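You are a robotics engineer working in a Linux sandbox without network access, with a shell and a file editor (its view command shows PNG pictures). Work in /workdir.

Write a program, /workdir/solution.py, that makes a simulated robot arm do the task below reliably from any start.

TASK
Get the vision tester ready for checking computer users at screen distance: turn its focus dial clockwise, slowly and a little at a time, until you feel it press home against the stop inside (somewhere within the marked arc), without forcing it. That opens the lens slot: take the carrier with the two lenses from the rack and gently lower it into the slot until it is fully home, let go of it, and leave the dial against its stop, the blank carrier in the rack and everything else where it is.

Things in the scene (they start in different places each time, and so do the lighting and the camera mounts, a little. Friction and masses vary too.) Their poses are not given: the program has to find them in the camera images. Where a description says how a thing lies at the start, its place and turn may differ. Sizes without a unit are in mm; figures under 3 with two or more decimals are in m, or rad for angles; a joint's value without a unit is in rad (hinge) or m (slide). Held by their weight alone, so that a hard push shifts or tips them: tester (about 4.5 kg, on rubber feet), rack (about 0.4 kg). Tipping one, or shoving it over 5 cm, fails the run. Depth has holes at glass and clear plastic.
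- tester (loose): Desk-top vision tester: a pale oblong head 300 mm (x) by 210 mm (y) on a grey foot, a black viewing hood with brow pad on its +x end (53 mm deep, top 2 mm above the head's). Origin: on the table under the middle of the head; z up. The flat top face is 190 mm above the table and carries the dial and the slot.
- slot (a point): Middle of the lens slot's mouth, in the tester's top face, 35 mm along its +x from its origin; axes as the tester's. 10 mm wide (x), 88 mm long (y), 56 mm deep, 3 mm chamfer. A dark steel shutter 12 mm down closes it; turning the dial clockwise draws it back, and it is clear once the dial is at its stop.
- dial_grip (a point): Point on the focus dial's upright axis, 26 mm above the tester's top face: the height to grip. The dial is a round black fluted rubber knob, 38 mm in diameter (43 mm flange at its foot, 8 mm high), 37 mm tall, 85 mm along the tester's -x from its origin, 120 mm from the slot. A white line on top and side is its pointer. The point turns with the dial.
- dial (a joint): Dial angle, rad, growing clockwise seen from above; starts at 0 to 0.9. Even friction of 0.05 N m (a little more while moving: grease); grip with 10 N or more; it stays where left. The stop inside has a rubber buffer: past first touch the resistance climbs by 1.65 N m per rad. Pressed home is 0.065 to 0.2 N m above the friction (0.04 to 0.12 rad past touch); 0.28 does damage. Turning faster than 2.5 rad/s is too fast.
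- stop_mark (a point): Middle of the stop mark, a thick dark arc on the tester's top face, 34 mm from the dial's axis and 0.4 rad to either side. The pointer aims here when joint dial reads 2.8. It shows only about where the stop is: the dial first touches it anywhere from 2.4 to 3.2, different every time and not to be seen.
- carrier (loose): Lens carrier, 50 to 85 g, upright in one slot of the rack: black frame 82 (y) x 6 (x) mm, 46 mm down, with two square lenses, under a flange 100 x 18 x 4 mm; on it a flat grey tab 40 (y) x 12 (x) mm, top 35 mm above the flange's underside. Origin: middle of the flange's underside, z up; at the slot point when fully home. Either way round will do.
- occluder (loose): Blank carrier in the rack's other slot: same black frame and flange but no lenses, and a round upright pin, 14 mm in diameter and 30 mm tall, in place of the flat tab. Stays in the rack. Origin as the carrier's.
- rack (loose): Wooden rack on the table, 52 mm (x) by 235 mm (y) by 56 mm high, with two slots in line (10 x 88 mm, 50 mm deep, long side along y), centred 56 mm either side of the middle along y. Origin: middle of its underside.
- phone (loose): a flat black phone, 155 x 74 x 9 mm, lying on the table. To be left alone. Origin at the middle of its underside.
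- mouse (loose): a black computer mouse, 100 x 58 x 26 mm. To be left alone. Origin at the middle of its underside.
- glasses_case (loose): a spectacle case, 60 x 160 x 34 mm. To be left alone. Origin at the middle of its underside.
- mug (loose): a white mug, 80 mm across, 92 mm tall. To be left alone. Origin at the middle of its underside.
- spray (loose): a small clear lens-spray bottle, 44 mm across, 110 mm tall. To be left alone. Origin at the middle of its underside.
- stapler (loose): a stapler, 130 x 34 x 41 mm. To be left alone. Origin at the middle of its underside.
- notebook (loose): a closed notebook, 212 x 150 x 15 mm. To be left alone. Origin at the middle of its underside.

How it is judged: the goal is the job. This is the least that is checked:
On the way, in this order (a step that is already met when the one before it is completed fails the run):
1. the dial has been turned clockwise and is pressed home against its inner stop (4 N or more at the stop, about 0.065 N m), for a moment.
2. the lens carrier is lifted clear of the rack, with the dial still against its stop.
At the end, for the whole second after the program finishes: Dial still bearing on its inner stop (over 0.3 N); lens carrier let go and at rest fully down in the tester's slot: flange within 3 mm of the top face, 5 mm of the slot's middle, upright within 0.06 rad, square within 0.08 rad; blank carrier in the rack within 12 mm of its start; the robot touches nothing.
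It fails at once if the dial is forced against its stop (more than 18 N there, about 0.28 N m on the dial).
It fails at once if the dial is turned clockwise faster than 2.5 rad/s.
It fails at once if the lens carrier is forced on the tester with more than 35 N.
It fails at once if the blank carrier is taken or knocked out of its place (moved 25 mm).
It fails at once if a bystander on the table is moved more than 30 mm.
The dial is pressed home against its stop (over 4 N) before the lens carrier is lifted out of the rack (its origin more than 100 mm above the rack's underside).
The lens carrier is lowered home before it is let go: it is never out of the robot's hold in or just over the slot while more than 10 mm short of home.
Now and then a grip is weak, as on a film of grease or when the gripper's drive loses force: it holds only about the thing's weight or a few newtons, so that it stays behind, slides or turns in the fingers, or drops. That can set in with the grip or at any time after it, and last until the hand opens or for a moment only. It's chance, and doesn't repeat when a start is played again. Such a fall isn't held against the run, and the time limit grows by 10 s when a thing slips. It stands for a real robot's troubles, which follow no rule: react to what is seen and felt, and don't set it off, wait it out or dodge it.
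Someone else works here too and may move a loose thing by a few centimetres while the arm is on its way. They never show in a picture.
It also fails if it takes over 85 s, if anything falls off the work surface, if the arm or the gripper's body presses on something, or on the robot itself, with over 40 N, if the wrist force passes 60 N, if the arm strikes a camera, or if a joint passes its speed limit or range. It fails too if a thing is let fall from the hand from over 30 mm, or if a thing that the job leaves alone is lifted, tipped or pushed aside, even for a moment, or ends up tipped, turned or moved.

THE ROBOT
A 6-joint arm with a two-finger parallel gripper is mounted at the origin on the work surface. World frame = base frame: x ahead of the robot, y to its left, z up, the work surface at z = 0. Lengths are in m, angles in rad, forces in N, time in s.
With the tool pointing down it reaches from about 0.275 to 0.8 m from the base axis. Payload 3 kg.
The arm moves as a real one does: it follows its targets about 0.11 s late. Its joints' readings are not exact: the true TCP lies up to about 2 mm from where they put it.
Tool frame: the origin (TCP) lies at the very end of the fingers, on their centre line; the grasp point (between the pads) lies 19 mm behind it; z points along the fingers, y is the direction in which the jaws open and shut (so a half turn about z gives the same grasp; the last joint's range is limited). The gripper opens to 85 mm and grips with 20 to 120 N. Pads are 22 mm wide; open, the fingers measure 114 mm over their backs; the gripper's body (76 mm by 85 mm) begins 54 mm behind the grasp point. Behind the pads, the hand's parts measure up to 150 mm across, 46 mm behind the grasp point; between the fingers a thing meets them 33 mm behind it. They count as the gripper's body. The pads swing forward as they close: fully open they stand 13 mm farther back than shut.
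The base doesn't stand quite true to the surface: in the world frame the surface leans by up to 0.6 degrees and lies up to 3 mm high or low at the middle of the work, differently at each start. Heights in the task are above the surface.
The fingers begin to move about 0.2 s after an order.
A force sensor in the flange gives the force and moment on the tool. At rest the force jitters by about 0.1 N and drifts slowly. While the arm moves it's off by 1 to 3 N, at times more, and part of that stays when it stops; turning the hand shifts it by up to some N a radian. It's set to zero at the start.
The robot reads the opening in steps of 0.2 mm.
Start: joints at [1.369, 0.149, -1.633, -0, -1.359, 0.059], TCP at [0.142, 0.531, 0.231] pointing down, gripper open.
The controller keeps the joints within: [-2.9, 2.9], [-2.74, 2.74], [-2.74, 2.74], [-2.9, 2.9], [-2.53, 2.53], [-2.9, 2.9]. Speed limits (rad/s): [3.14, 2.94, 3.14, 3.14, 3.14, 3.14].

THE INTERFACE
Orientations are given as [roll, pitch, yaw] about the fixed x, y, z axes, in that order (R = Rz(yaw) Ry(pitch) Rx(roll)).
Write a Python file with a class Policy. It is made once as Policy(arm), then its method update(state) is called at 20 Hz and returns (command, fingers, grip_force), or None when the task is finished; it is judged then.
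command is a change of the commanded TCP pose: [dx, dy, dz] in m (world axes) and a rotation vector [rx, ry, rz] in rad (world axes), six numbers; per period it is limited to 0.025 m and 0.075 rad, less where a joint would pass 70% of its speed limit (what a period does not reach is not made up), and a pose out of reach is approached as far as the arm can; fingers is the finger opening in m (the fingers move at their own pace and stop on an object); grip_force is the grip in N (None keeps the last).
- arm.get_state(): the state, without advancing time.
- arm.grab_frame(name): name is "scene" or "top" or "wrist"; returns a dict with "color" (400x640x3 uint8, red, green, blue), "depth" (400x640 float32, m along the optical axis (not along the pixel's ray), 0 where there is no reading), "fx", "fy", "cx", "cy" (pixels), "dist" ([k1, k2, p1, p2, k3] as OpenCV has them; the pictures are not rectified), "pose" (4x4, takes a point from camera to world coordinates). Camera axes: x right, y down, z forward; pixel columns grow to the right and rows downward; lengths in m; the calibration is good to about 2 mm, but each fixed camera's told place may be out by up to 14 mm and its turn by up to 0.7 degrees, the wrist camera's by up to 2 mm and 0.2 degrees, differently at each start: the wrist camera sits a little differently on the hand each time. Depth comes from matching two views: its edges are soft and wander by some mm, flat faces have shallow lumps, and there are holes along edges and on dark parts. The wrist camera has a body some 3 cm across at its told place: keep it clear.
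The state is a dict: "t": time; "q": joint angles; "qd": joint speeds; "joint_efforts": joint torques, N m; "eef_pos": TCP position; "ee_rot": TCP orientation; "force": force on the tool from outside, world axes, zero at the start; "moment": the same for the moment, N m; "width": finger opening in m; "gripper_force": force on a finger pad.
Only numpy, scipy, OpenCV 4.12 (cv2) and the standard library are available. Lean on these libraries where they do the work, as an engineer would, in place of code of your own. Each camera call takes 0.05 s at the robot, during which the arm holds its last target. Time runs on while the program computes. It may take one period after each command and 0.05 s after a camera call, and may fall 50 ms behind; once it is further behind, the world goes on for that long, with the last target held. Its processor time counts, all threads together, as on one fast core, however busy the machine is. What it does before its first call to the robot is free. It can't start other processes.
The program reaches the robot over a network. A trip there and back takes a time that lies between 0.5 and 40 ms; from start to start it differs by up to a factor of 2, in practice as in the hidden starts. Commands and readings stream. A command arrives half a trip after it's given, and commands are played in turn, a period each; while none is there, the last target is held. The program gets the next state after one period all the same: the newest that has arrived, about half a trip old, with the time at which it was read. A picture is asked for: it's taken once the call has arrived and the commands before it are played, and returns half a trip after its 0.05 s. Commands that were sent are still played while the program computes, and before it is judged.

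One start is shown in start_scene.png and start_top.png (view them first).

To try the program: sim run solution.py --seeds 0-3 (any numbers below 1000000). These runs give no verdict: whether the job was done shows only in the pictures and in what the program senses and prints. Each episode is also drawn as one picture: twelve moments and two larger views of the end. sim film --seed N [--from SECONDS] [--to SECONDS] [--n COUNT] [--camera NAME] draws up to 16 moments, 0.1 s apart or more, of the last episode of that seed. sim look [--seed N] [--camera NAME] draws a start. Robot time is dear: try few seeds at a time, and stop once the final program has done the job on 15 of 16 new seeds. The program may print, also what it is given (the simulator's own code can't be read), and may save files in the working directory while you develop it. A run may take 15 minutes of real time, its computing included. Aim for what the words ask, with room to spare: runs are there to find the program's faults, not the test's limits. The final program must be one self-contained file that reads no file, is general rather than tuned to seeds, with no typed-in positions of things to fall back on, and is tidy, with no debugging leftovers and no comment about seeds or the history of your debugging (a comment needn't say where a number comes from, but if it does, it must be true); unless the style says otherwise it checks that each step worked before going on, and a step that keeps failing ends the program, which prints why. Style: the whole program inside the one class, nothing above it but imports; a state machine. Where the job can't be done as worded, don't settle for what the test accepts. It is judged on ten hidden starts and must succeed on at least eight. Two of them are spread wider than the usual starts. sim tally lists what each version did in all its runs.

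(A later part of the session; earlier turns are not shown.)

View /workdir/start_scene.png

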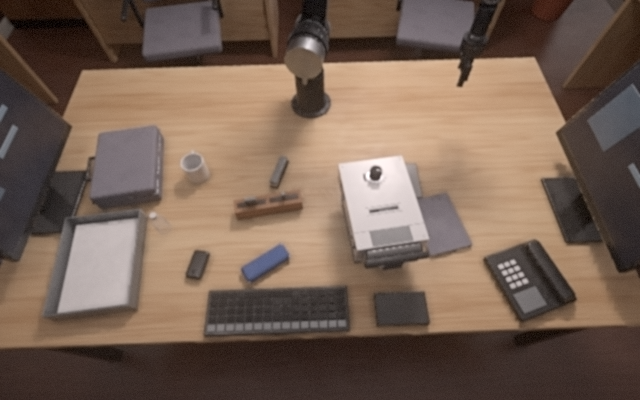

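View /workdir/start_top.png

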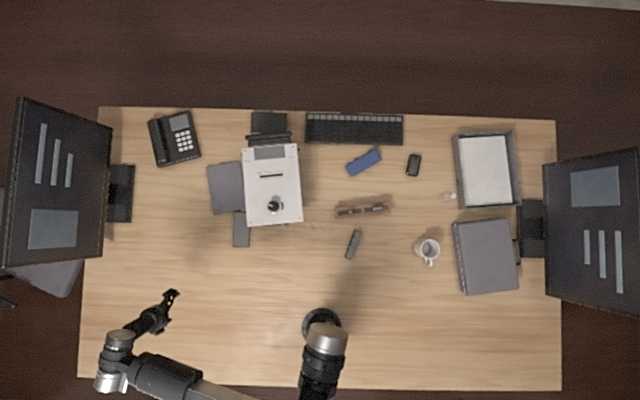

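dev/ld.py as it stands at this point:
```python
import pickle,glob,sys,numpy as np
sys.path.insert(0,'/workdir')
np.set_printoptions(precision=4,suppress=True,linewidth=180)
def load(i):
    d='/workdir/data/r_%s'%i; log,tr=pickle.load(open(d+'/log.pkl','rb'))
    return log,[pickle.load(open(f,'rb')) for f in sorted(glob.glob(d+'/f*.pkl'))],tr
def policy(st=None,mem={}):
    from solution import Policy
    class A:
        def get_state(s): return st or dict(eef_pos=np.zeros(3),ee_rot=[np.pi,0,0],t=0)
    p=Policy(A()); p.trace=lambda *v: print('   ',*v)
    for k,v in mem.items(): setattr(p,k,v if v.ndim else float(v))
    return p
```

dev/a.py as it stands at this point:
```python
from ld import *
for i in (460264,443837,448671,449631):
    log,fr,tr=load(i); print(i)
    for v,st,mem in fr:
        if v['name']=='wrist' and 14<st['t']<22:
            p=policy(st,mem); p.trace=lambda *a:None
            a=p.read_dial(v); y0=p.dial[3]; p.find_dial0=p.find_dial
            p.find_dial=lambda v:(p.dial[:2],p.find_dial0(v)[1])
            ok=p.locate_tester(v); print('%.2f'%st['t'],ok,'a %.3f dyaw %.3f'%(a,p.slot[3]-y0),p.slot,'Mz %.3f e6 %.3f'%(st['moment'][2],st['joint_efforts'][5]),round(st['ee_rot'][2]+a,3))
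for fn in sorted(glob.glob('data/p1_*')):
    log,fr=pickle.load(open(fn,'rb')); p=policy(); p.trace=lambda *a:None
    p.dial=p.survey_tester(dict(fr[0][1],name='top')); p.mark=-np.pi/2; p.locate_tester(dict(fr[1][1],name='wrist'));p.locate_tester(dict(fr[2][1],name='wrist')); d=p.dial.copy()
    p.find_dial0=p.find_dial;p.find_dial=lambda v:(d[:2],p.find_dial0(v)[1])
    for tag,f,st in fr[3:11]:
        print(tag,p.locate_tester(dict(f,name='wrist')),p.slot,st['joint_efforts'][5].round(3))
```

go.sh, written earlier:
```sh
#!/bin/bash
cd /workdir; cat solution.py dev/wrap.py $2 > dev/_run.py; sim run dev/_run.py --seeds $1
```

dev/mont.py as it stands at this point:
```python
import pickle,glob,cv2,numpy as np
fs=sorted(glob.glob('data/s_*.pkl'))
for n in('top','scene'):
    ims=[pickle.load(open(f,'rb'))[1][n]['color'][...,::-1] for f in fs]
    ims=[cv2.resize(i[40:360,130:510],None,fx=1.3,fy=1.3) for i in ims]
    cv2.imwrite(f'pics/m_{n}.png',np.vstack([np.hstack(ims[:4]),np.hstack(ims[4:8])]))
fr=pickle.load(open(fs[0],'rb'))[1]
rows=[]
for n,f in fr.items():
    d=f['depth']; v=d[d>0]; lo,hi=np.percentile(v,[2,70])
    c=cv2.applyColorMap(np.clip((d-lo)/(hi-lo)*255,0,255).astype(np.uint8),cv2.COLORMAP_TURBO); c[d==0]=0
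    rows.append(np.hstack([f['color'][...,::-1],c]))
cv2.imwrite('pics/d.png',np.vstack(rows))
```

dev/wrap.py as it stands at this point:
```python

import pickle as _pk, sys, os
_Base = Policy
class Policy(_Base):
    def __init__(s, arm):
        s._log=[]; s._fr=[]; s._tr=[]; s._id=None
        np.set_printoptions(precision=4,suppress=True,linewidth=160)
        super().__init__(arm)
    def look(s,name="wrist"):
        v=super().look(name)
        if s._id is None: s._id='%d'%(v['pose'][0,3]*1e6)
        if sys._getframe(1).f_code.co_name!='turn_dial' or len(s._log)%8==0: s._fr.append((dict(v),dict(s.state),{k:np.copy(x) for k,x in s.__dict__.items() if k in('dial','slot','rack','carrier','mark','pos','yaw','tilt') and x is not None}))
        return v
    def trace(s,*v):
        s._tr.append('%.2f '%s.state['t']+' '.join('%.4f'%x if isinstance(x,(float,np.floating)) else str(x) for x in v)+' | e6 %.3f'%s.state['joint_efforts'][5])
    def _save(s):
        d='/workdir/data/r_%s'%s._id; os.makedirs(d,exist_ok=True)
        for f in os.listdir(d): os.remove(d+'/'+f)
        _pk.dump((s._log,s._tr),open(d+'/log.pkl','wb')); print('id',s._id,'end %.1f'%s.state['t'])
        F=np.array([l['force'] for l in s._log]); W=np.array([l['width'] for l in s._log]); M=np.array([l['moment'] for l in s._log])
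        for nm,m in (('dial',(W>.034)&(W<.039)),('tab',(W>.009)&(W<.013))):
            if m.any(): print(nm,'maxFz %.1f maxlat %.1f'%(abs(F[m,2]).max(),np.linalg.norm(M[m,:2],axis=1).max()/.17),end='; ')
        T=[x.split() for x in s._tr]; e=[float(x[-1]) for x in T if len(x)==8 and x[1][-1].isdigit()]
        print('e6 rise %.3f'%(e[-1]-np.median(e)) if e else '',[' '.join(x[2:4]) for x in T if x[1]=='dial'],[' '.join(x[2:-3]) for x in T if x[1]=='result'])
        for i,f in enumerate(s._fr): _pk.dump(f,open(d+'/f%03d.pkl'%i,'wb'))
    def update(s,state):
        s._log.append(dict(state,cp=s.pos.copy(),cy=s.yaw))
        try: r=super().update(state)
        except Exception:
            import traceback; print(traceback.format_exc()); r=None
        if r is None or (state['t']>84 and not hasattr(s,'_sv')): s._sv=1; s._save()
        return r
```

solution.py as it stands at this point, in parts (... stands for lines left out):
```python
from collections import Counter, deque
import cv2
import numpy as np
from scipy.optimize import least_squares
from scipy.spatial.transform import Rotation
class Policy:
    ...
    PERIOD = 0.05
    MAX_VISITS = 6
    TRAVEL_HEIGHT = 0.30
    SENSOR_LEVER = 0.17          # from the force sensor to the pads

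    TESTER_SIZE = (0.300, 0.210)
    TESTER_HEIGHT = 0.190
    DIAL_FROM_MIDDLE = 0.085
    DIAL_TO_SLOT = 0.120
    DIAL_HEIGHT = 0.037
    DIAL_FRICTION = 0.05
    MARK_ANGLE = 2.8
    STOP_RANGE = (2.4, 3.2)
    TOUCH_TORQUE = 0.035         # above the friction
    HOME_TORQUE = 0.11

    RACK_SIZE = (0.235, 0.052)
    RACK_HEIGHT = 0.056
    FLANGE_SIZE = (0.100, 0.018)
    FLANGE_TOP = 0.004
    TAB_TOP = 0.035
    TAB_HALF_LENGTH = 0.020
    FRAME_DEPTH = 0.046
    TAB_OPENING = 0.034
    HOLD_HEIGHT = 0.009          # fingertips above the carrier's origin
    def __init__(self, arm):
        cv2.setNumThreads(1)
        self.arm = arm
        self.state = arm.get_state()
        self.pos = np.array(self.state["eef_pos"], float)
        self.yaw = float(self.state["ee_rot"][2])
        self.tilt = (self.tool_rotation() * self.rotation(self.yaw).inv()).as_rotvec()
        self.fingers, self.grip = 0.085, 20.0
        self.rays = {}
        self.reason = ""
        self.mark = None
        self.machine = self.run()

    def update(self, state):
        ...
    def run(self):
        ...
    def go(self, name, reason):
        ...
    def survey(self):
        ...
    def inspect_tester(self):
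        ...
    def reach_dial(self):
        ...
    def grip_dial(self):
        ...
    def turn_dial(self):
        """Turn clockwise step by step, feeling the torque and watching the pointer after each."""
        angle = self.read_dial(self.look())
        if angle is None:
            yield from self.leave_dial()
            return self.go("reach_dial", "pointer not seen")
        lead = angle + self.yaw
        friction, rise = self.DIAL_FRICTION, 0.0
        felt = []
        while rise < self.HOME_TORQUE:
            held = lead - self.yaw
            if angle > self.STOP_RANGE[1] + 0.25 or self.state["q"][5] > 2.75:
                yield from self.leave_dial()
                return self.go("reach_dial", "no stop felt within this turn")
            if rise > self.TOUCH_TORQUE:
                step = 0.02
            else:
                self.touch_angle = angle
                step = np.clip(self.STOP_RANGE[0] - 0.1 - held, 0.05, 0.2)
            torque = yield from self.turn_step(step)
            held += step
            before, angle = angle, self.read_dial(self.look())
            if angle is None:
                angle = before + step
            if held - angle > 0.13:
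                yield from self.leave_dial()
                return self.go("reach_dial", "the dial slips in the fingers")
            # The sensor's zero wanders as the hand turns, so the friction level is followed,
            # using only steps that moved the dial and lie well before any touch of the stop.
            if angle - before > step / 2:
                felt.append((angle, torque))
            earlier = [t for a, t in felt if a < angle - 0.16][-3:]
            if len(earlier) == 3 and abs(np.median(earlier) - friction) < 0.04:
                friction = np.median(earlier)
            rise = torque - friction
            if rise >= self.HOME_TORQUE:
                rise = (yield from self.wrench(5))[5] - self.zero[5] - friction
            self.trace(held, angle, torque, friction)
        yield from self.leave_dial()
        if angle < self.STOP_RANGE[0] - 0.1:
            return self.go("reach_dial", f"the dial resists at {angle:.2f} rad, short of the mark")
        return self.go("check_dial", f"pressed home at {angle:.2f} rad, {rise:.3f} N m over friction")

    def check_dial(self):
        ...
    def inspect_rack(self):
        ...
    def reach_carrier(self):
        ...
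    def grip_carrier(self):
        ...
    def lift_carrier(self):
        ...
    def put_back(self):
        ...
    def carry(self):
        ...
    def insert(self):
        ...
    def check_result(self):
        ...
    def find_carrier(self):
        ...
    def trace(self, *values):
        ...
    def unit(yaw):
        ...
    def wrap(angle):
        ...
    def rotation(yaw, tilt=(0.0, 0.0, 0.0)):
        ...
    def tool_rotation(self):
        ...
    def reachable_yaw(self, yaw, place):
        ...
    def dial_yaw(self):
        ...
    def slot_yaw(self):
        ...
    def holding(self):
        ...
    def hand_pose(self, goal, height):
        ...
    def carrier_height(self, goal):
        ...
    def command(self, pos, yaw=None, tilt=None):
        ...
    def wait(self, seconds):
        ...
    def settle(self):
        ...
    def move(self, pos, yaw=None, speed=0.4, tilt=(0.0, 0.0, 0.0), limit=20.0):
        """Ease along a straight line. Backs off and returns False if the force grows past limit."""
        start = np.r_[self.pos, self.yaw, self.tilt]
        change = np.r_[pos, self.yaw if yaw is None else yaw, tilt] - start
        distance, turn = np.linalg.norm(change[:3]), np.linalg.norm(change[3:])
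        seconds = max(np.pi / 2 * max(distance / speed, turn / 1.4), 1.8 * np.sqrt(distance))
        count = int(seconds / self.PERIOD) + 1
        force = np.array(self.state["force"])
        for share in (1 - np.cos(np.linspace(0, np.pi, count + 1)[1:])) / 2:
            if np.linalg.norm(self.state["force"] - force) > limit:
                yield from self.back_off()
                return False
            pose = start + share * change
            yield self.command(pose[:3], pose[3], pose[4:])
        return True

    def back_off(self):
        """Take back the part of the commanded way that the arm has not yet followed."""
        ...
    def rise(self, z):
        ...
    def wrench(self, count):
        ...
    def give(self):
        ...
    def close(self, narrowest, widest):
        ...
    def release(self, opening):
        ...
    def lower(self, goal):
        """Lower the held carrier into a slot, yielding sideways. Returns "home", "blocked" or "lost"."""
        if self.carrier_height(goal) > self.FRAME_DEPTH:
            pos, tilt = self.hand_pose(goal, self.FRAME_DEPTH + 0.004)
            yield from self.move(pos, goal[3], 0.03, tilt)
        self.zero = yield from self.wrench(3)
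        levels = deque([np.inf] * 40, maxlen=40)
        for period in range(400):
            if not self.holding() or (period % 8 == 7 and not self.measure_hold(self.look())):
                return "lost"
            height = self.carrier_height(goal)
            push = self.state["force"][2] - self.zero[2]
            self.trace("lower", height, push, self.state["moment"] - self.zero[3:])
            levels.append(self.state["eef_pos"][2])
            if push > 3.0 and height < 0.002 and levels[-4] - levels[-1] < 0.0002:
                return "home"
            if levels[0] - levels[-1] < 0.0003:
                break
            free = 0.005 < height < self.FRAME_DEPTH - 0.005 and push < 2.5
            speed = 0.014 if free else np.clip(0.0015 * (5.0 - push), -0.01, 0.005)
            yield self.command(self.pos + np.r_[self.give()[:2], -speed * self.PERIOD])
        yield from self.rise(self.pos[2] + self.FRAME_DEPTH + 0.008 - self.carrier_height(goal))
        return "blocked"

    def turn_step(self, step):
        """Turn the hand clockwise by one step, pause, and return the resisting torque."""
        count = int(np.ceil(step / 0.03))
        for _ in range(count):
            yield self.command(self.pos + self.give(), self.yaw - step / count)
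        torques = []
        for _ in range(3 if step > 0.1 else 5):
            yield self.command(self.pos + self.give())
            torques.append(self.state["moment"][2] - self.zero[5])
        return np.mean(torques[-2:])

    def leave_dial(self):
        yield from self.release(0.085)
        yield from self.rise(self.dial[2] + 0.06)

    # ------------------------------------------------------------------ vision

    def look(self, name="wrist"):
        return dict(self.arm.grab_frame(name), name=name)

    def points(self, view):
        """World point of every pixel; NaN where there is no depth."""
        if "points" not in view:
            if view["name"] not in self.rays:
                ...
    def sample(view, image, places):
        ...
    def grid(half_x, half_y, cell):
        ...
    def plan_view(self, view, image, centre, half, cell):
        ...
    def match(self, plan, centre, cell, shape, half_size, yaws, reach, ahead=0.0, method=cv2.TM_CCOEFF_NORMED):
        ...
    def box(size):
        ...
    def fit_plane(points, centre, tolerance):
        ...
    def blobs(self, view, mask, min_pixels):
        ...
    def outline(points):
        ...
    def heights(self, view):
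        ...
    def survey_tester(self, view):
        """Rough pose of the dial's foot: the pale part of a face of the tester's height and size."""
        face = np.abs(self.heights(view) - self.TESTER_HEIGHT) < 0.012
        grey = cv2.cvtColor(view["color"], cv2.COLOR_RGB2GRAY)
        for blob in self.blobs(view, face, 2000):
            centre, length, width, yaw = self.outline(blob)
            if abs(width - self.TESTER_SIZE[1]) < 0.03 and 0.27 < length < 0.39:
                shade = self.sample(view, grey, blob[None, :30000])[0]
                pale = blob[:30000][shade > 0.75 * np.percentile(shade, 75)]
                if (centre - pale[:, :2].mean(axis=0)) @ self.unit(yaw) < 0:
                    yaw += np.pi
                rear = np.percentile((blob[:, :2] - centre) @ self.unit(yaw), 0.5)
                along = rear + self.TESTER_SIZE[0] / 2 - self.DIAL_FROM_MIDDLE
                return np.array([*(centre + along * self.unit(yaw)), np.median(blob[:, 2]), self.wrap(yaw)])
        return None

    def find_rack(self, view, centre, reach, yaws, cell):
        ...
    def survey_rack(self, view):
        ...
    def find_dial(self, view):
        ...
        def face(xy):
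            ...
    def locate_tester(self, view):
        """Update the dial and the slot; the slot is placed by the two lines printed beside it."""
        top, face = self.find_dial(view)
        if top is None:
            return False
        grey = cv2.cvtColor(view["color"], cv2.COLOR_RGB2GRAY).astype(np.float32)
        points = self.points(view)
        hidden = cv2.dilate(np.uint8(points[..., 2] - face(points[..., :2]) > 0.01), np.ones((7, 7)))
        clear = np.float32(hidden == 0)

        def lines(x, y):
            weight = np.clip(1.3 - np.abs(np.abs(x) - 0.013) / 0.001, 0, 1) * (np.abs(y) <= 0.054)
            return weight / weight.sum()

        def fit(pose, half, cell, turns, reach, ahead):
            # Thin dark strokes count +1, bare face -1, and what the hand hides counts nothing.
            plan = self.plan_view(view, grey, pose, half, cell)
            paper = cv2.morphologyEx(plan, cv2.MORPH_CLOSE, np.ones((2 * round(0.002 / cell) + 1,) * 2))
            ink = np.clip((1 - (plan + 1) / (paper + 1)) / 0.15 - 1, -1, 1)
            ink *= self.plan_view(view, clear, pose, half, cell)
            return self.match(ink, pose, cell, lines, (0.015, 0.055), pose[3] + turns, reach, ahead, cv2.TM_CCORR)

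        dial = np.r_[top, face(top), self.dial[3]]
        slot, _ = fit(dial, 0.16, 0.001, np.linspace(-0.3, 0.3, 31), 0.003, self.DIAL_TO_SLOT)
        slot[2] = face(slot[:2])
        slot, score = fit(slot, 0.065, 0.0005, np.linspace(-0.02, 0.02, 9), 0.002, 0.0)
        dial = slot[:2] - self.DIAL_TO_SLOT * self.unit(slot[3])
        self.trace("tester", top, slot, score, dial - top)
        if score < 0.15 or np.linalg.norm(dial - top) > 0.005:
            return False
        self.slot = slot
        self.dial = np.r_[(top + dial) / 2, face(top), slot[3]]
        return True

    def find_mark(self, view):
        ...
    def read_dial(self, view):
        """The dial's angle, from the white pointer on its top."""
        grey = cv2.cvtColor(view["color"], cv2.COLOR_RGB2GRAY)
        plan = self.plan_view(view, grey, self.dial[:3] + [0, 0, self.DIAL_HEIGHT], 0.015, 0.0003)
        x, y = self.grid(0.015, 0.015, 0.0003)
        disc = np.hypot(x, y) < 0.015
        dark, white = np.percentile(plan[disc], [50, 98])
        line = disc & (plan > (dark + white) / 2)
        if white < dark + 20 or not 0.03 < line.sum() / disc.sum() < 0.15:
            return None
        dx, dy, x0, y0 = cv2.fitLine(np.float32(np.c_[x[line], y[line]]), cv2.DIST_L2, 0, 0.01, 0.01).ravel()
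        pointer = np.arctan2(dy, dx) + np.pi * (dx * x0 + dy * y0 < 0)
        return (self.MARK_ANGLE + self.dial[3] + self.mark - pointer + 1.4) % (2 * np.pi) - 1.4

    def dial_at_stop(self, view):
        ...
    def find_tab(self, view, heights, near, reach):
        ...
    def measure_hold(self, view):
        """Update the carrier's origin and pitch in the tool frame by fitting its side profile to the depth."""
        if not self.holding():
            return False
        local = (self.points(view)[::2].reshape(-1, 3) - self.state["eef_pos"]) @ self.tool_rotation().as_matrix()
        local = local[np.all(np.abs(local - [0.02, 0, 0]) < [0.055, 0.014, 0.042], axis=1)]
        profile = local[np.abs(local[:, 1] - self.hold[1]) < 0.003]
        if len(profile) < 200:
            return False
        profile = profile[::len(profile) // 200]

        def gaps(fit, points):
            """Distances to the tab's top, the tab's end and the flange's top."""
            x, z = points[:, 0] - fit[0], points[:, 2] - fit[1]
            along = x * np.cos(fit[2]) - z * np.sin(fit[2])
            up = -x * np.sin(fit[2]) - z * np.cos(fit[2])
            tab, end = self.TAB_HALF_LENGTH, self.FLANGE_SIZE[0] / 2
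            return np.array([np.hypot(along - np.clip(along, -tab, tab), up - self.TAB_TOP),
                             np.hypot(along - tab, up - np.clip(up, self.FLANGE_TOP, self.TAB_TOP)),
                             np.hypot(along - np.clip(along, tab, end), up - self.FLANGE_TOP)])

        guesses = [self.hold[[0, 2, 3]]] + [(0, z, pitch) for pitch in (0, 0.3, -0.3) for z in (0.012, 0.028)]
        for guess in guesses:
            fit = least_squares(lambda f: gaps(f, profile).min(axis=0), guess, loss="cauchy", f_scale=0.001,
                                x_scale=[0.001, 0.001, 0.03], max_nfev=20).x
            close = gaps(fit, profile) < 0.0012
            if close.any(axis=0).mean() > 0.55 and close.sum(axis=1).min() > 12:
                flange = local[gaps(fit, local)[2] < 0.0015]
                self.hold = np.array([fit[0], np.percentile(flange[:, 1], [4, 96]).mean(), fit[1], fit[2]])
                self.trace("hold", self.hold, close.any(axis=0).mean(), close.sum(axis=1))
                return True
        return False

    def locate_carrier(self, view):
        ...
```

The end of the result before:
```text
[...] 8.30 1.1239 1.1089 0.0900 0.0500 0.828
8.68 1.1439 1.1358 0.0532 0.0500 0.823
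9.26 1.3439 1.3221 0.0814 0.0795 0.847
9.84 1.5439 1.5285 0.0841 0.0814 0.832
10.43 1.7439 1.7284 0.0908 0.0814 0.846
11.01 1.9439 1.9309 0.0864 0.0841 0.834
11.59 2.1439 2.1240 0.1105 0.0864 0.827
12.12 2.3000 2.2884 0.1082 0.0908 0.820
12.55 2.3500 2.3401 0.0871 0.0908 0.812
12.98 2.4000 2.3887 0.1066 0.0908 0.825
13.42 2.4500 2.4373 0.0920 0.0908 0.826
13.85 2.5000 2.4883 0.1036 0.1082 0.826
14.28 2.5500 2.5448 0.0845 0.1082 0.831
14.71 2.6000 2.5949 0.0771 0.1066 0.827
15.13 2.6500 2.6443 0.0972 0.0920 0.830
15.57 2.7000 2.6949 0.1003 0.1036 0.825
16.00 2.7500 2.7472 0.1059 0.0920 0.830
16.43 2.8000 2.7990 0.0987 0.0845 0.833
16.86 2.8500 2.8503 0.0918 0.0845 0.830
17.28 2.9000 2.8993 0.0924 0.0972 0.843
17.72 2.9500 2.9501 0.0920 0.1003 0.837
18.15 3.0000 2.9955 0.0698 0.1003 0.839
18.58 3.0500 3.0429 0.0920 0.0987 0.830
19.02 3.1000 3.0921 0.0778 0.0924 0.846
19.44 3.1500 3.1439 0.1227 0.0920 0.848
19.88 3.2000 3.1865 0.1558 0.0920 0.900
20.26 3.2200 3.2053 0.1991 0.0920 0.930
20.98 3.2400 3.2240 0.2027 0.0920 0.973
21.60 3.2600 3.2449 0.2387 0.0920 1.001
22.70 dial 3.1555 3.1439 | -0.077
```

```bash
cd /workdir; cat > dev/a.py <<'E'
from ld import *
import cv2
rows=[]
for i in (446986,461367,480004,483482):
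    log,fr,tr=load(i); ims=[]
    for v,st,mem in fr:
        if v['name']=='wrist' and 4<st['t']<23:
            p=policy(st,mem); a=p.read_dial(v)
            im=cv2.resize(v['color'][200:360,215:375,::-1],None,fx=1.2,fy=1.2); cv2.putText(im,'%.1f %s'%(st['t'],a and round(a+st['ee_rot'][2],2)),(2,14),0,.5,(0,255,255),1); ims.append(im)
    ims=(ims+[ims[0]*0]*10)[:10]; rows.append(np.hstack(ims))
cv2.imwrite('pics/d.png',np.vstack(rows))
E
python3 dev/a.py
```

View /workdir/pics/d.png

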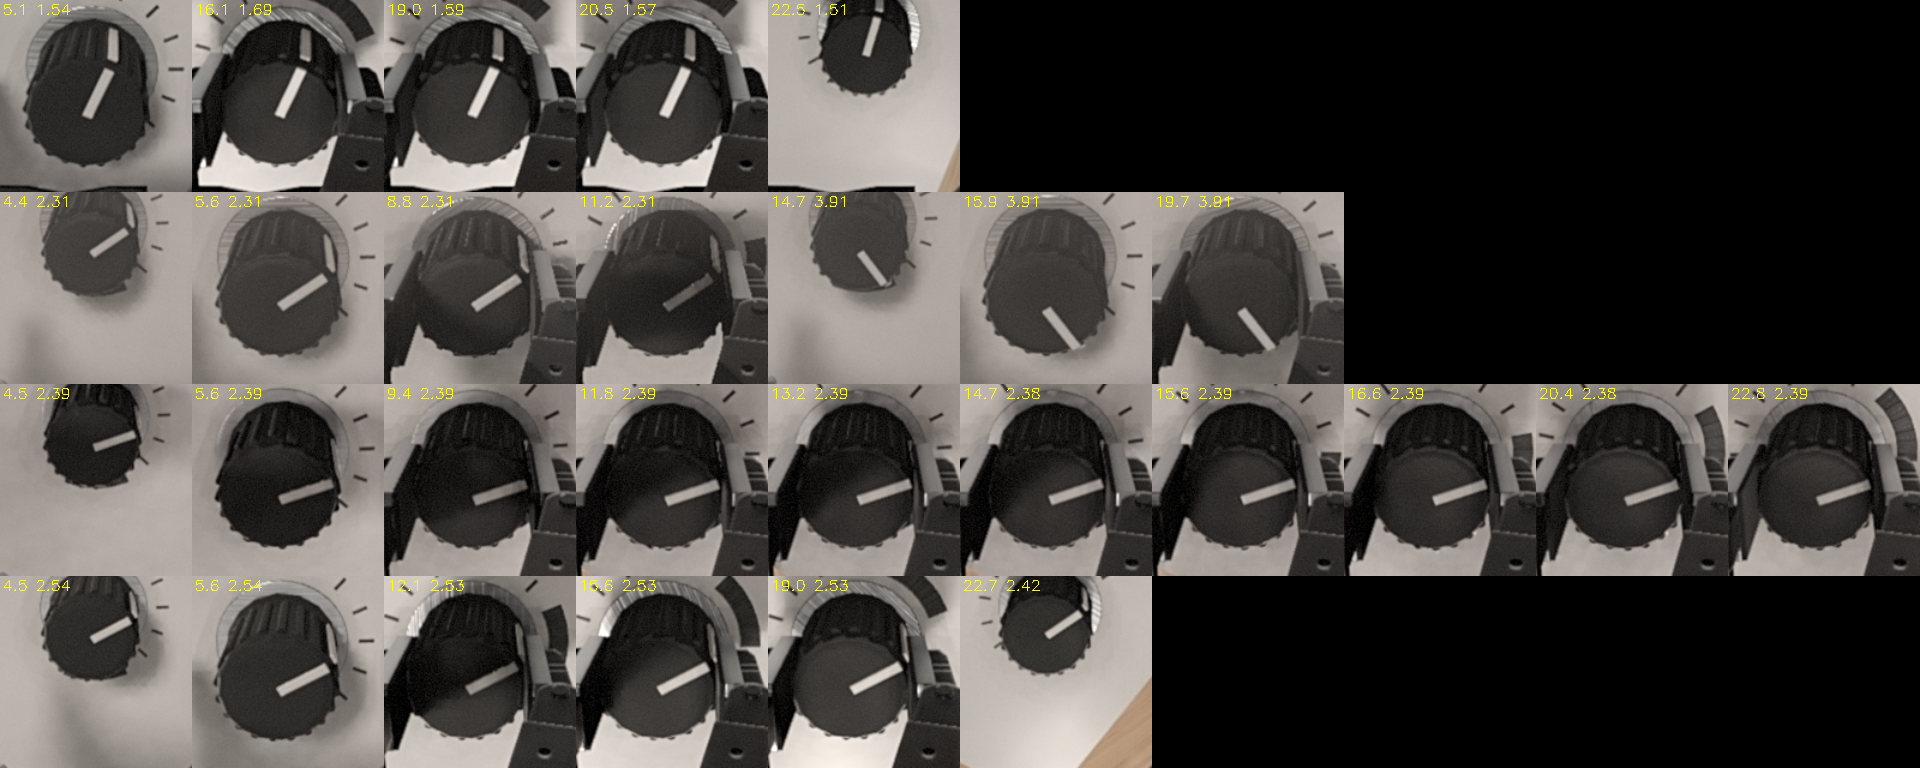

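```bash
cd /workdir; python3 - <<'E'
s=open('solution.py').read()
def sub(a,b):
    global s
    assert s.count(a)==1,(a,s.count(a)); s=s.replace(a,b)
def rep(a,b,new):
    global s
    i=s.index(a); j=s.index(b,i); s=s[:i]+new+s[j:]
rep('''        grey = cv2.cvtColor(view["color"], cv2.COLOR_RGB2GRAY)
        plan = self.plan_view(view, grey, self.dial[:3] + [0, 0, self.DIAL_HEIGHT]''',"        dx, dy, x0, y0",'''        grey = np.log(cv2.cvtColor(view["color"], cv2.COLOR_RGB2GRAY) + np.float32(25))
        plan = self.plan_view(view, grey, self.dial[:3] + [0, 0, self.DIAL_HEIGHT], 0.024, 0.0004)
        stroke = cv2.morphologyEx(cv2.GaussianBlur(plan, (0, 0), 1), cv2.MORPH_TOPHAT, np.ones((17, 17)))
        x, y = self.grid(0.024, 0.024, 0.0004)
        _, contrast, _, peak = cv2.minMaxLoc(stroke, np.uint8(np.hypot(x, y) < 0.009))
        _, labels = cv2.connectedComponents(np.uint8((stroke > contrast / 2) & (np.hypot(x, y) < 0.0235)))
        line = labels == labels[peak[::-1]]
        _, length, width, _ = self.outline(np.c_[x[line], y[line]])
        if contrast < 0.2 or length < 0.012 or width > 0.0055:
            return None
''')
rep("        lead = angle + self.yaw","        yield from self.leave_dial()\n        if angle < self.STOP",'''        lead, rise = angle + self.yaw, 0.0
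        while rise < self.HOME_TORQUE:
            if angle > self.STOP_RANGE[1] + 0.25 or self.state["q"][5] > 2.75:
                yield from self.leave_dial()
                return self.go("reach_dial", "no stop felt within this turn")
            if rise > self.TOUCH_TORQUE:
                step = 0.02
            else:
                self.touch_angle = angle
                step = np.clip(self.STOP_RANGE[0] - 0.1 - (lead - self.yaw), 0.05, 0.2)
            torques = yield from self.turn_step(step)
            before, angle = angle, self.read_dial(self.look())
            if angle is None:
                angle = before + step
            if lead - self.yaw - angle > 0.13:
                yield from self.leave_dial()
                return self.go("reach_dial", "the dial slips in the fingers")
            if angle - before > step / 2:
                self.felt.append(np.r_[angle, torques])
            rise = self.torque_rise(angle, torques)
            self.trace(lead - self.yaw, angle, torques[1], rise)
''')
sub("        self.mark = None\n","        self.felt = []\n")
rep("        torques = []\n        for _ in range(3 if","    def leave_dial",'''        torques = []
        for _ in range(5):
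            yield self.command(self.pos + self.give())
            torques.append([self.state["joint_efforts"][5], self.state["moment"][2]])
        return np.mean(torques[-2:], axis=0)

    def torque_rise(self, angle, torques):
        """Resistance above that of free turning, as felt well before this angle.

        The last joint's effort is the measure. The wrist sensor's zero wanders as the hand turns,
        so it serves only as a second guard against forcing."""
        free = [felt[1:] for felt in self.felt if felt[0] < angle - 0.2]
        if not free:
            return 0.0
        effort = torques[0] - np.median([felt[0] for felt in free[-9:]])
        moment = torques[1] - np.median([felt[1] for felt in free[-3:]])
        return max(effort, moment - 0.09)

''')
sub("return the resisting torque.","return the joint's effort and the wrist moment.")
sub("    DIAL_FRICTION = 0.05\n","")
sub("HOME_TORQUE = 0.11","HOME_TORQUE = 0.115")
open('solution.py','w').write(s)
E
cat > dev/a.py <<'E'
from ld import *
for d in sorted(glob.glob('data/r_*')):
    log,fr,tr=load(d.split('_')[1]); o=[]
    for v,st,mem in fr:
        if v['name']=='wrist' and 'mark' in mem and np.linalg.norm(st['eef_pos'][:2]-mem['dial'][:2])<.13:
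            p=policy(st,mem); a=p.read_dial(v)
            o.append('None' if a is None else '%.3f'%(a+st['ee_rot'][2]) if st['t']<30 and st['eef_pos'][2]<.22 else '[%.3f]'%a)
    print(d,' '.join(o))
E
python3 dev/a.py; cat > dev/b.py <<'E'
from ld import *
log,fr,tr=load(483482)
for l in log:
    if 8.6<l['t']<9.9 or 18.1<l['t']<21.7: print('%.2f %.4f %.4f %.3f e6 %.3f mz %.3f'%(l['t'],l['cy'],l['ee_rot'][2],l['qd'][5],l['joint_efforts'][5],l['moment'][2]))
E
python3 dev/b.py
```

```text
data/r_421143 [0.281] 1.698 1.698 1.699 1.694 1.688 1.683 [3.171] [3.163] [3.164] [3.173] [3.170] [3.164] [3.161] [3.171] [3.173] [3.177] [3.167] [3.179] [3.168] [3.164] [3.166] [3.164] [3.147] [3.158]
data/r_434081 [0.137] 1.470 1.477 1.474 1.474 1.476 1.471 [3.222] [3.216] [3.221] [3.224] [3.218] [3.215] [3.215] [3.218] [3.220] [3.222] [3.217] [3.222] [3.222] [3.218] [3.220] None None [3.208]
data/r_443286 [0.532] 1.888 1.903 [2.765] [2.764] [2.762] [2.764] [2.766] [2.766] [2.762] [2.764] [2.762] [2.767] [2.764] [2.762] [2.764] [2.761] [2.764] [2.764] [2.766] [2.764]
data/r_443837 [0.285] 2.076 2.074 2.076 2.077 [2.817] [2.816] [2.814] [2.817] [2.816] [2.817] [2.814] [2.811] [2.812] [2.813] [2.815] [2.809] [2.810] [2.807] [2.811] [2.809] [2.809] [2.818]
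data/r_446986 [0.053] 1.546 1.539 1.538 1.535 [2.777] [2.780] 4.277 4.279 [2.787] [2.783] [2.773] [2.779] [2.775] [2.775] [2.771] [2.773] [2.777] [2.768] [2.771] [2.771] [2.771] [2.774] [2.773] [2.773] [2.772] [2.774]
data/r_448671 [0.544] 1.928 1.922 1.921 [3.057] [3.055] [3.061] [3.061] [3.058] [3.054] [3.057] [3.052] [3.060] [3.054] [3.056] [3.058] [3.056] [3.051] [3.058] [3.056] [3.056] [3.060]
data/r_449631 None [0.072] 1.681 1.672 1.679 [2.806] [2.797] [2.809] [2.806] [2.819] [2.815] [2.811] [2.813] [2.811] [2.808] [2.805] [2.804] [2.797] [2.798] [2.796] [2.797] [2.797] [2.815]
data/r_460264 [0.738] 2.141 2.131 2.141 2.135 2.133 2.137 [3.205] [3.197] [3.200] [3.203] [3.205] [3.205] [3.203] [3.205] [3.204] [3.205] [3.202] [3.198] [3.201] [3.201] [3.201] [3.197] [3.196] [3.195]
data/r_461367 [0.615] 2.309 2.312 2.303 [2.201] 3.899 3.898 3.915 [3.126] [3.118] [3.120] [3.120] [3.119] [3.116] [3.118] [3.120] [3.121] [3.119] [3.118] [3.120] [3.118] [3.118] [3.120] [3.119] [3.122] [3.114]
data/r_473278 [0.639] 2.246 2.242 2.242 2.247 2.234 [2.677] [2.670] [2.679] [2.678] [2.675] [2.672] [2.676] [2.672] [2.673] [2.673] [2.671] [2.676] [2.674] [2.675] [2.675] [2.676] [2.673] [2.670]
data/r_480004 [0.886] 2.393 2.391 2.388 2.392 2.392 2.399 2.391 2.389 2.382 2.368 [2.988] [2.985] [2.982] [2.987] [2.983] [2.980] [2.984] [2.980] [2.983] [2.982] [2.976] [2.988] [2.988] [2.984] [2.984] [2.978] [2.973] [2.980]
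data/r_483482 [0.728] 2.534 2.520 2.533 2.522 [3.142] [3.150] [3.142] [3.142] [3.146] [3.142] [3.141] [3.144] [3.149] [3.144] [3.140] [3.144] [3.142] [3.144] [3.148] [3.146] None [3.144]
8.63 1.3902 1.3961 0.031 e6 0.823 mz 0.015
8.68 1.3902 1.3950 0.017 e6 0.823 mz 0.019
8.81 1.3617 1.3936 0.037 e6 0.916 mz 0.016
8.86 1.3331 1.3863 0.248 e6 1.040 mz 0.032
8.91 1.3045 1.3696 0.395 e6 1.062 mz 0.054
8.96 1.2760 1.3471 0.479 e6 1.085 mz 0.046
9.01 1.2474 1.3215 0.524 e6 1.080 mz 0.083
9.06 1.2188 1.2943 0.543 e6 1.077 mz 0.076
9.11 1.1902 1.2664 0.555 e6 1.080 mz 0.047
9.16 1.1902 1.2384 0.526 e6 0.992 mz 0.054
9.21 1.1902 1.2171 0.314 e6 0.858 mz 0.047
9.26 1.1902 1.2046 0.181 e6 0.847 mz 0.043
9.39 1.1617 1.1929 0.063 e6 0.914 mz 0.050
9.44 1.1331 1.1848 0.257 e6 1.062 mz 0.058
9.49 1.1045 1.1677 0.402 e6 1.075 mz 0.067
9.54 1.0760 1.1450 0.482 e6 1.086 mz 0.051
9.59 1.0474 1.1192 0.526 e6 1.091 mz 0.075
9.64 1.0188 1.0920 0.546 e6 1.093 mz 0.051
9.69 0.9902 1.0640 0.555 e6 1.102 mz 0.067
9.74 0.9902 1.0359 0.526 e6 0.992 mz 0.067
9.79 0.9902 1.0146 0.315 e6 0.876 mz 0.056
9.84 0.9902 1.0023 0.177 e6 0.832 mz 0.039
18.15 -0.4659 -0.4682 0.029 e6 0.839 mz 0.039
18.28 -0.4909 -0.4697 0.033 e6 0.926 mz 0.045
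18.33 -0.5159 -0.4760 0.218 e6 1.019 mz 0.045
18.38 -0.5159 -0.4904 0.316 e6 0.945 mz 0.078
18.43 -0.5159 -0.5038 0.204 e6 0.865 mz 0.029
18.48 -0.5159 -0.5115 0.107 e6 0.841 mz 0.041
18.53 -0.5159 -0.5153 0.053 e6 0.827 mz 0.052
18.58 -0.5159 -0.5167 0.025 e6 0.830 mz 0.059
18.72 -0.5409 -0.5181 0.032 e6 0.923 mz 0.053
18.77 -0.5659 -0.5244 0.213 e6 1.006 mz 0.061
18.82 -0.5659 -0.5386 0.311 e6 0.949 mz 0.073
18.87 -0.5659 -0.5516 0.201 e6 0.839 mz 0.045
18.92 -0.5659 -0.5591 0.102 e6 0.834 mz 0.029
18.97 -0.5659 -0.5627 0.046 e6 0.843 mz 0.036
19.02 -0.5659 -0.5643 0.018 e6 0.846 mz 0.047
19.14 -0.5909 -0.5652 0.031 e6 0.917 mz 0.040
19.19 -0.6159 -0.5714 0.209 e6 1.022 mz 0.066
19.24 -0.6159 -0.5854 0.310 e6 0.966 mz 0.085
19.29 -0.6159 -0.5985 0.197 e6 0.890 mz 0.078
19.34 -0.6159 -0.6059 0.102 e6 0.886 mz 0.065
19.39 -0.6159 -0.6096 0.047 e6 0.884 mz 0.086
19.44 -0.6159 -0.6112 0.018 e6 0.848 mz 0.087
19.57 -0.6409 -0.6121 0.030 e6 0.967 mz 0.100
19.62 -0.6659 -0.6183 0.210 e6 1.065 mz 0.091
19.68 -0.6659 -0.6324 0.309 e6 1.015 mz 0.148
19.73 -0.6659 -0.6454 0.198 e6 0.932 mz 0.142
19.77 -0.6659 -0.6529 0.103 e6 0.925 mz 0.127
19.82 -0.6659 -0.6566 0.049 e6 0.910 mz 0.119
19.88 -0.6659 -0.6583 0.021 e6 0.900 mz 0.120
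20.01 -0.6859 -0.6592 0.025 e6 0.980 mz 0.125
20.06 -0.6859 -0.6640 0.144 e6 1.012 mz 0.136
20.11 -0.6859 -0.6704 0.100 e6 0.955 mz 0.139
20.16 -0.6859 -0.6742 0.054 e6 0.935 mz 0.140
20.21 -0.6859 -0.6761 0.023 e6 0.941 mz 0.170
20.26 -0.6859 -0.6768 0.007 e6 0.930 mz 0.156
20.39 -0.7059 -0.6770 0.001 e6 1.111 mz 0.157
20.44 -0.7059 -0.6819 0.142 e6 1.026 mz 0.160
20.49 -0.7059 -0.6883 0.099 e6 0.974 mz 0.177
20.54 -0.7059 -0.6923 0.053 e6 0.972 mz 0.159
20.59 -0.7059 -0.6946 0.024 e6 0.969 mz 0.168
20.64 -0.7059 -0.6960 0.009 e6 0.968 mz 0.165
20.77 -0.7059 -0.6978 0.002 e6 0.959 mz 0.155
20.82 -0.7059 -0.6978 0.001 e6 0.963 mz 0.167
20.88 -0.7059 -0.6978 -0.001 e6 0.976 mz 0.158
20.93 -0.7059 -0.6979 -0.000 e6 0.981 mz 0.160
20.98 -0.7059 -0.6979 0.000 e6 0.973 mz 0.164
21.02 -0.7259 -0.6980 0.023 e6 1.042 mz 0.163
21.07 -0.7259 -0.7031 0.153 e6 1.058 mz 0.198
21.12 -0.7259 -0.7100 0.114 e6 1.021 mz 0.180
21.18 -0.7259 -0.7147 0.070 e6 1.008 mz 0.194
21.23 -0.7259 -0.7175 0.042 e6 1.006 mz 0.206
21.27 -0.7259 -0.7192 0.029 e6 1.000 mz 0.199
21.40 -0.7259 -0.7214 0.009 e6 0.999 mz 0.201
21.45 -0.7259 -0.7217 0.004 e6 0.995 mz 0.205
21.50 -0.7259 -0.7219 0.003 e6 1.002 mz 0.202
21.55 -0.7259 -0.7219 -0.001 e6 1.010 mz 0.198
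21.60 -0.7259 -0.7220 0.000 e6 1.001 mz 0.212
21.65 -0.7259 -0.7220 -0.000 e6 1.002 mz 0.207
```

```bash
cd /workdir; python3 - <<'E'
s=open('solution.py').read()
def sub(a,b):
    global s
    assert s.count(a)==1,(a,s.count(a)); s=s.replace(a,b)
def rep(a,b,new):
    global s
    i=s.index(a); j=s.index(b,i); s=s[:i]+new+s[j:]
sub("np.mean(torques[-2:], axis=0)","np.mean(torques[-3:], axis=0)")
sub('''        """Update the carrier's origin and pitch in the tool frame by fitting its side profile to the depth."""''',
'''        """Update the carrier's origin and pitch in the tool frame by fitting its side profile to the depth.

        Returns False if the carrier is no longer in the hand."""''')
sub('''                return True
        return False

    def locate_carrier''','''                return True
        return np.all(np.abs(profile - [0, 0, -0.018]) < [0.015, 0.01, 0.018], axis=1).sum() > 10

    def locate_carrier''')
sub("            if levels[0] - levels[-1] < 0.0003:","            if levels[0] - levels[-1] < 0.0003 or height < -0.006:")
open('solution.py','w').write(s)
s=open('dev/wrap.py').read()
s=s.replace("e=[float(x[-1]) for x in T if len(x)==8 and x[1][-1].isdigit()]","e=[float(x[3]) for x in T if len(x)==8 and x[1][-1].isdigit()]").replace("'e6 rise %.3f'%(e[-1]-np.median(e))","'mz rise %.3f'%(e[-1]-np.median(e[-10:-5]))")
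open('dev/wrap.py','w').write(s)
E
rm -rf data/r_4[2-8]*; dev/go.sh 12-23 | grep -v drawn; sim tally
```

```text
seed 12: ran (45.63 s, 0.78 s of it while the program computed)
  peaks (forces smoothed over 0.04 s; joint_speed as a share of its limit): {'wrist_N': 19.78, 'joint_speed': 0.34}
  printed:
     21.5 s  pressed home at 3.29 rad, 0.133 N m over friction -> check_dial
     44.0 s  carrier home, dial at its stop -> done
    id 443308 end 44.3
    dial maxFz 15.6 maxlat 14.3; tab maxFz 5.8 maxlat 1.9; mz rise 0.129 ['3.2197 3.1608', '3.2061 3.1608'] ['[ 0.4997 0.237 0.192 -1.722 ] [ 0.4993 0.2361 0.1924 -0.1433]']
seed 13: ran (48.89 s, 0.82 s of it while the program computed)
  peaks (forces smoothed over 0.04 s; joint_speed as a share of its limit): {'wrist_N': 28.66, 'joint_speed': 0.39}; upsets: ['tester was moved 32 mm at 4.0 s']
  printed:
      4.2 s  the dial is not where it was -> reach_dial
     25.8 s  pressed home at 3.31 rad, 0.117 N m over friction -> check_dial
     47.3 s  carrier home, dial at its stop -> done
    id 478897 end 47.6
    dial maxFz 25.6 maxlat 21.2; tab maxFz 7.5 maxlat 2.4; mz rise 0.132 ['3.2381 3.1737', '3.2359 3.1737'] ['[ 0.6221 0.1294 0.1916 -1.7139] [ 0.6219 0.1291 0.1919 -0.1203]']
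seed 14: ran (40.2 s, 0.82 s of it while the program computed)
  peaks (forces smoothed over 0.04 s; joint_speed as a share of its limit): {'wrist_N': 17.55, 'joint_speed': 0.28}
  printed:
     18.9 s  pressed home at 2.73 rad, 0.130 N m over friction -> check_dial
     38.6 s  carrier home, dial at its stop -> done
    id 460518 end 38.9
    dial maxFz 15.9 maxlat 11.8; tab maxFz 9.7 maxlat 2.2; mz rise 0.125 ['2.6692 2.6477', '2.6605 2.6477'] ['[ 0.636 0.1522 0.1909 -1.7824] [ 0.6361 0.1513 0.1913 -0.2152]']
seed 15: ran (45.88 s, 0.71 s of it while the program computed)
  peaks (forces smoothed over 0.04 s; joint_speed as a share of its limit): {'wrist_N': 24.62, 'joint_speed': 0.37}
  printed:
     23.2 s  pressed home at 3.21 rad, 0.118 N m over friction -> check_dial
     44.3 s  carrier home, dial at its stop -> done
    id 446157 end 44.6
    dial maxFz 24.7 maxlat 22.7; tab maxFz 7.4 maxlat 1.6; mz rise 0.101 ['3.1336 3.0864', '3.1397 3.0864'] ['[ 0.5437 0.1018 0.1905 -1.5368] [0.5432 0.1011 0.1909 0.0298]']
seed 16: ran (41.57 s, 0.68 s of it while the program computed)
  peaks (forces smoothed over 0.04 s; joint_speed as a share of its limit): {'wrist_N': 23.09, 'joint_speed': 0.31}; upsets: ['tester was moved 20 mm at 3.8 s']
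  printed:
      4.1 s  the dial is not where it was -> reach_dial
     17.7 s  pressed home at 2.58 rad, 0.137 N m over friction -> check_dial
     40.0 s  carrier home, dial at its stop -> done
    id 443910 end 40.2
    dial maxFz 22.5 maxlat 13.2; tab maxFz 7.4 maxlat 2.9; mz rise 0.138 ['2.4825 2.4507', '2.4802 2.4507'] ['[ 0.6253 0.1941 0.1937 -1.6743] [ 0.6256 0.1927 0.1939 -0.0787]']
seed 17: ran (52.07 s, 0.57 s of it while the program computed)
  peaks (forces smoothed over 0.04 s; joint_speed as a share of its limit): {'wrist_N': 19.54, 'joint_speed': 0.32}
  printed:
     20.4 s  pressed home at 2.85 rad, 0.125 N m over friction -> check_dial
     26.8 s  the carrier slides in the fingers -> put_back
     50.5 s  carrier home, dial at its stop -> done
    id 467218 end 50.7
    dial maxFz 17.5 maxlat 12.7; tab maxFz 9.4 maxlat 3.4; mz rise 0.118 ['2.8076 2.7284', '2.8060 2.7284'] ['[ 0.5458 0.1719 0.1942 -1.6255] [ 0.5455 0.1717 0.1945 -0.0707]']
seed 18: ran (42.98 s, 0.69 s of it while the program computed)
  peaks (forces smoothed over 0.04 s; joint_speed as a share of its limit): {'wrist_N': 15.38, 'joint_speed': 0.28}
  printed:
     19.3 s  pressed home at 3.00 rad, 0.130 N m over friction -> check_dial
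     41.4 s  carrier home, dial at its stop -> done
    id 448404 end 41.6
    dial maxFz 13.2 maxlat 13.1; tab maxFz 7.7 maxlat 1.7; mz rise 0.094 ['2.9321 2.8654', '2.9293 2.8654'] ['[ 0.6435 0.1922 0.1948 -1.7964] [ 0.6434 0.1913 0.195 -0.211 ]']
seed 19: ran (43.64 s, 0.63 s of it while the program computed)
  peaks (forces smoothed over 0.04 s; joint_speed as a share of its limit): {'wrist_N': 15.95, 'joint_speed': 0.3}
  printed:
     21.8 s  pressed home at 3.10 rad, 0.122 N m over friction -> check_dial
     42.1 s  carrier home, dial at its stop -> done
    id 466672 end 42.3
    dial maxFz 16.2 maxlat 15.0; tab maxFz 5.2 maxlat 1.6; mz rise 0.102 ['3.0504 3.0163', '3.0397 3.0163'] ['[ 0.6041 0.0575 0.1909 -1.8076] [ 0.6035 0.0577 0.1911 -0.2281]']
seed 20: ran (46.23 s, 0.64 s of it while the program computed)
  peaks (forces smoothed over 0.04 s; joint_speed as a share of its limit): {'wrist_N': 18.91, 'joint_speed': 0.36}; upsets: ['tester was moved 26 mm at 4.0 s']
  printed:
      4.3 s  the dial is not where it was -> reach_dial
     18.5 s  pressed home at 2.61 rad, 0.118 N m over friction -> check_dial
     24.9 s  the carrier slides in the fingers -> put_back
     44.6 s  carrier home, dial at its stop -> done
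    id 461241 end 44.9
    dial maxFz 17.8 maxlat 12.6; tab maxFz 7.8 maxlat 5.4; mz rise 0.111 ['2.5406 2.4956', '2.5390 2.4956'] ['[ 0.5278 0.1209 0.1917 -1.5671] [0.5273 0.1198 0.1919 0.0105]']
seed 21: ran (45.39 s, 0.58 s of it while the program computed)
  peaks (forces smoothed over 0.04 s; joint_speed as a share of its limit): {'wrist_N': 17.53, 'joint_speed': 0.28}
  printed:
     22.0 s  pressed home at 3.30 rad, 0.116 N m over friction -> check_dial
     43.8 s  carrier home, dial at its stop -> done
    id 480431 end 44.1
    dial maxFz 15.4 maxlat 14.5; tab maxFz 6.9 maxlat 2.0; mz rise 0.100 ['3.2473 3.2248', '3.2531 3.2248'] ['[ 0.6367 0.1833 0.191 -1.7803] [ 0.6359 0.1823 0.1912 -0.207 ]']
seed 22: ran (45.19 s, 0.5 s of it while the program computed)
  peaks (forces smoothed over 0.04 s; joint_speed as a share of its limit): {'wrist_N': 17.65, 'joint_speed': 0.36}
  printed:
     23.2 s  pressed home at 3.32 rad, 0.118 N m over friction -> check_dial
     43.6 s  carrier home, dial at its stop -> done
    id 441343 end 43.9
    dial maxFz 14.9 maxlat 13.4; tab maxFz 10.4 maxlat 1.7; mz rise 0.121 ['3.2545 3.1986', '3.2511 3.1986'] ['[ 0.5709 0.1397 0.1879 -1.503 ] [0.5709 0.139 0.1881 0.0757]']
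seed 23: ran (40.34 s, 0.54 s of it while the program computed)
  peaks (forces smoothed over 0.04 s; joint_speed as a share of its limit): {'wrist_N': 22.79, 'joint_speed': 0.37}; upsets: ['tester was moved 27 mm at 3.8 s']
  printed:
      4.2 s  the dial is not where it was -> reach_dial
     17.6 s  pressed home at 2.56 rad, 0.132 N m over friction -> check_dial
     38.8 s  carrier home, dial at its stop -> done
    id 453570 end 39.0
    dial maxFz 23.4 maxlat 10.1; tab maxFz 7.8 maxlat 3.1; mz rise 0.100 ['2.4860 2.4402', '2.4877 2.4402'] ['[ 0.5537 0.1621 0.1947 -1.4803] [0.5537 0.1607 0.1949 0.0962]']
12 run
version 1, dev/probe0.py: 8 runs, on seeds 0-7; peak wrist force 0 N, highest fall 0 mm, largest shift of a thing to be left alone 0 mm
version 2, dev/probe1.py: 2 runs, on seeds 1,3; peak wrist force 21 N, highest fall 0 mm, largest shift of a thing to be left alone 0 mm
version 3, dev/_run.py: 2 runs, on seeds 0,2; peak wrist force 19 N, highest fall 29 mm, largest shift of a thing to be left alone 2 mm
version 4, dev/_run.py: 1 runs, on seeds 2; peak wrist force 18 N, highest fall 23 mm, largest shift of a thing to be left alone 1 mm
version 5, dev/_run.py: 4 runs, on seeds 0-3; peak wrist force 36 N, highest fall 0 mm, largest shift of a thing to be left alone 1 mm
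version 6, dev/_run.py: 8 runs, on seeds 4-11; peak wrist force 27 N, highest fall 0 mm, largest shift of a thing to be left alone 2 mm
version 7, dev/_run.py: 12 runs, on seeds 12-23; peak wrist force 29 N, highest fall 0 mm, largest shift of a thing to be left alone 2 mm
The program as it stands hasn't run.
```

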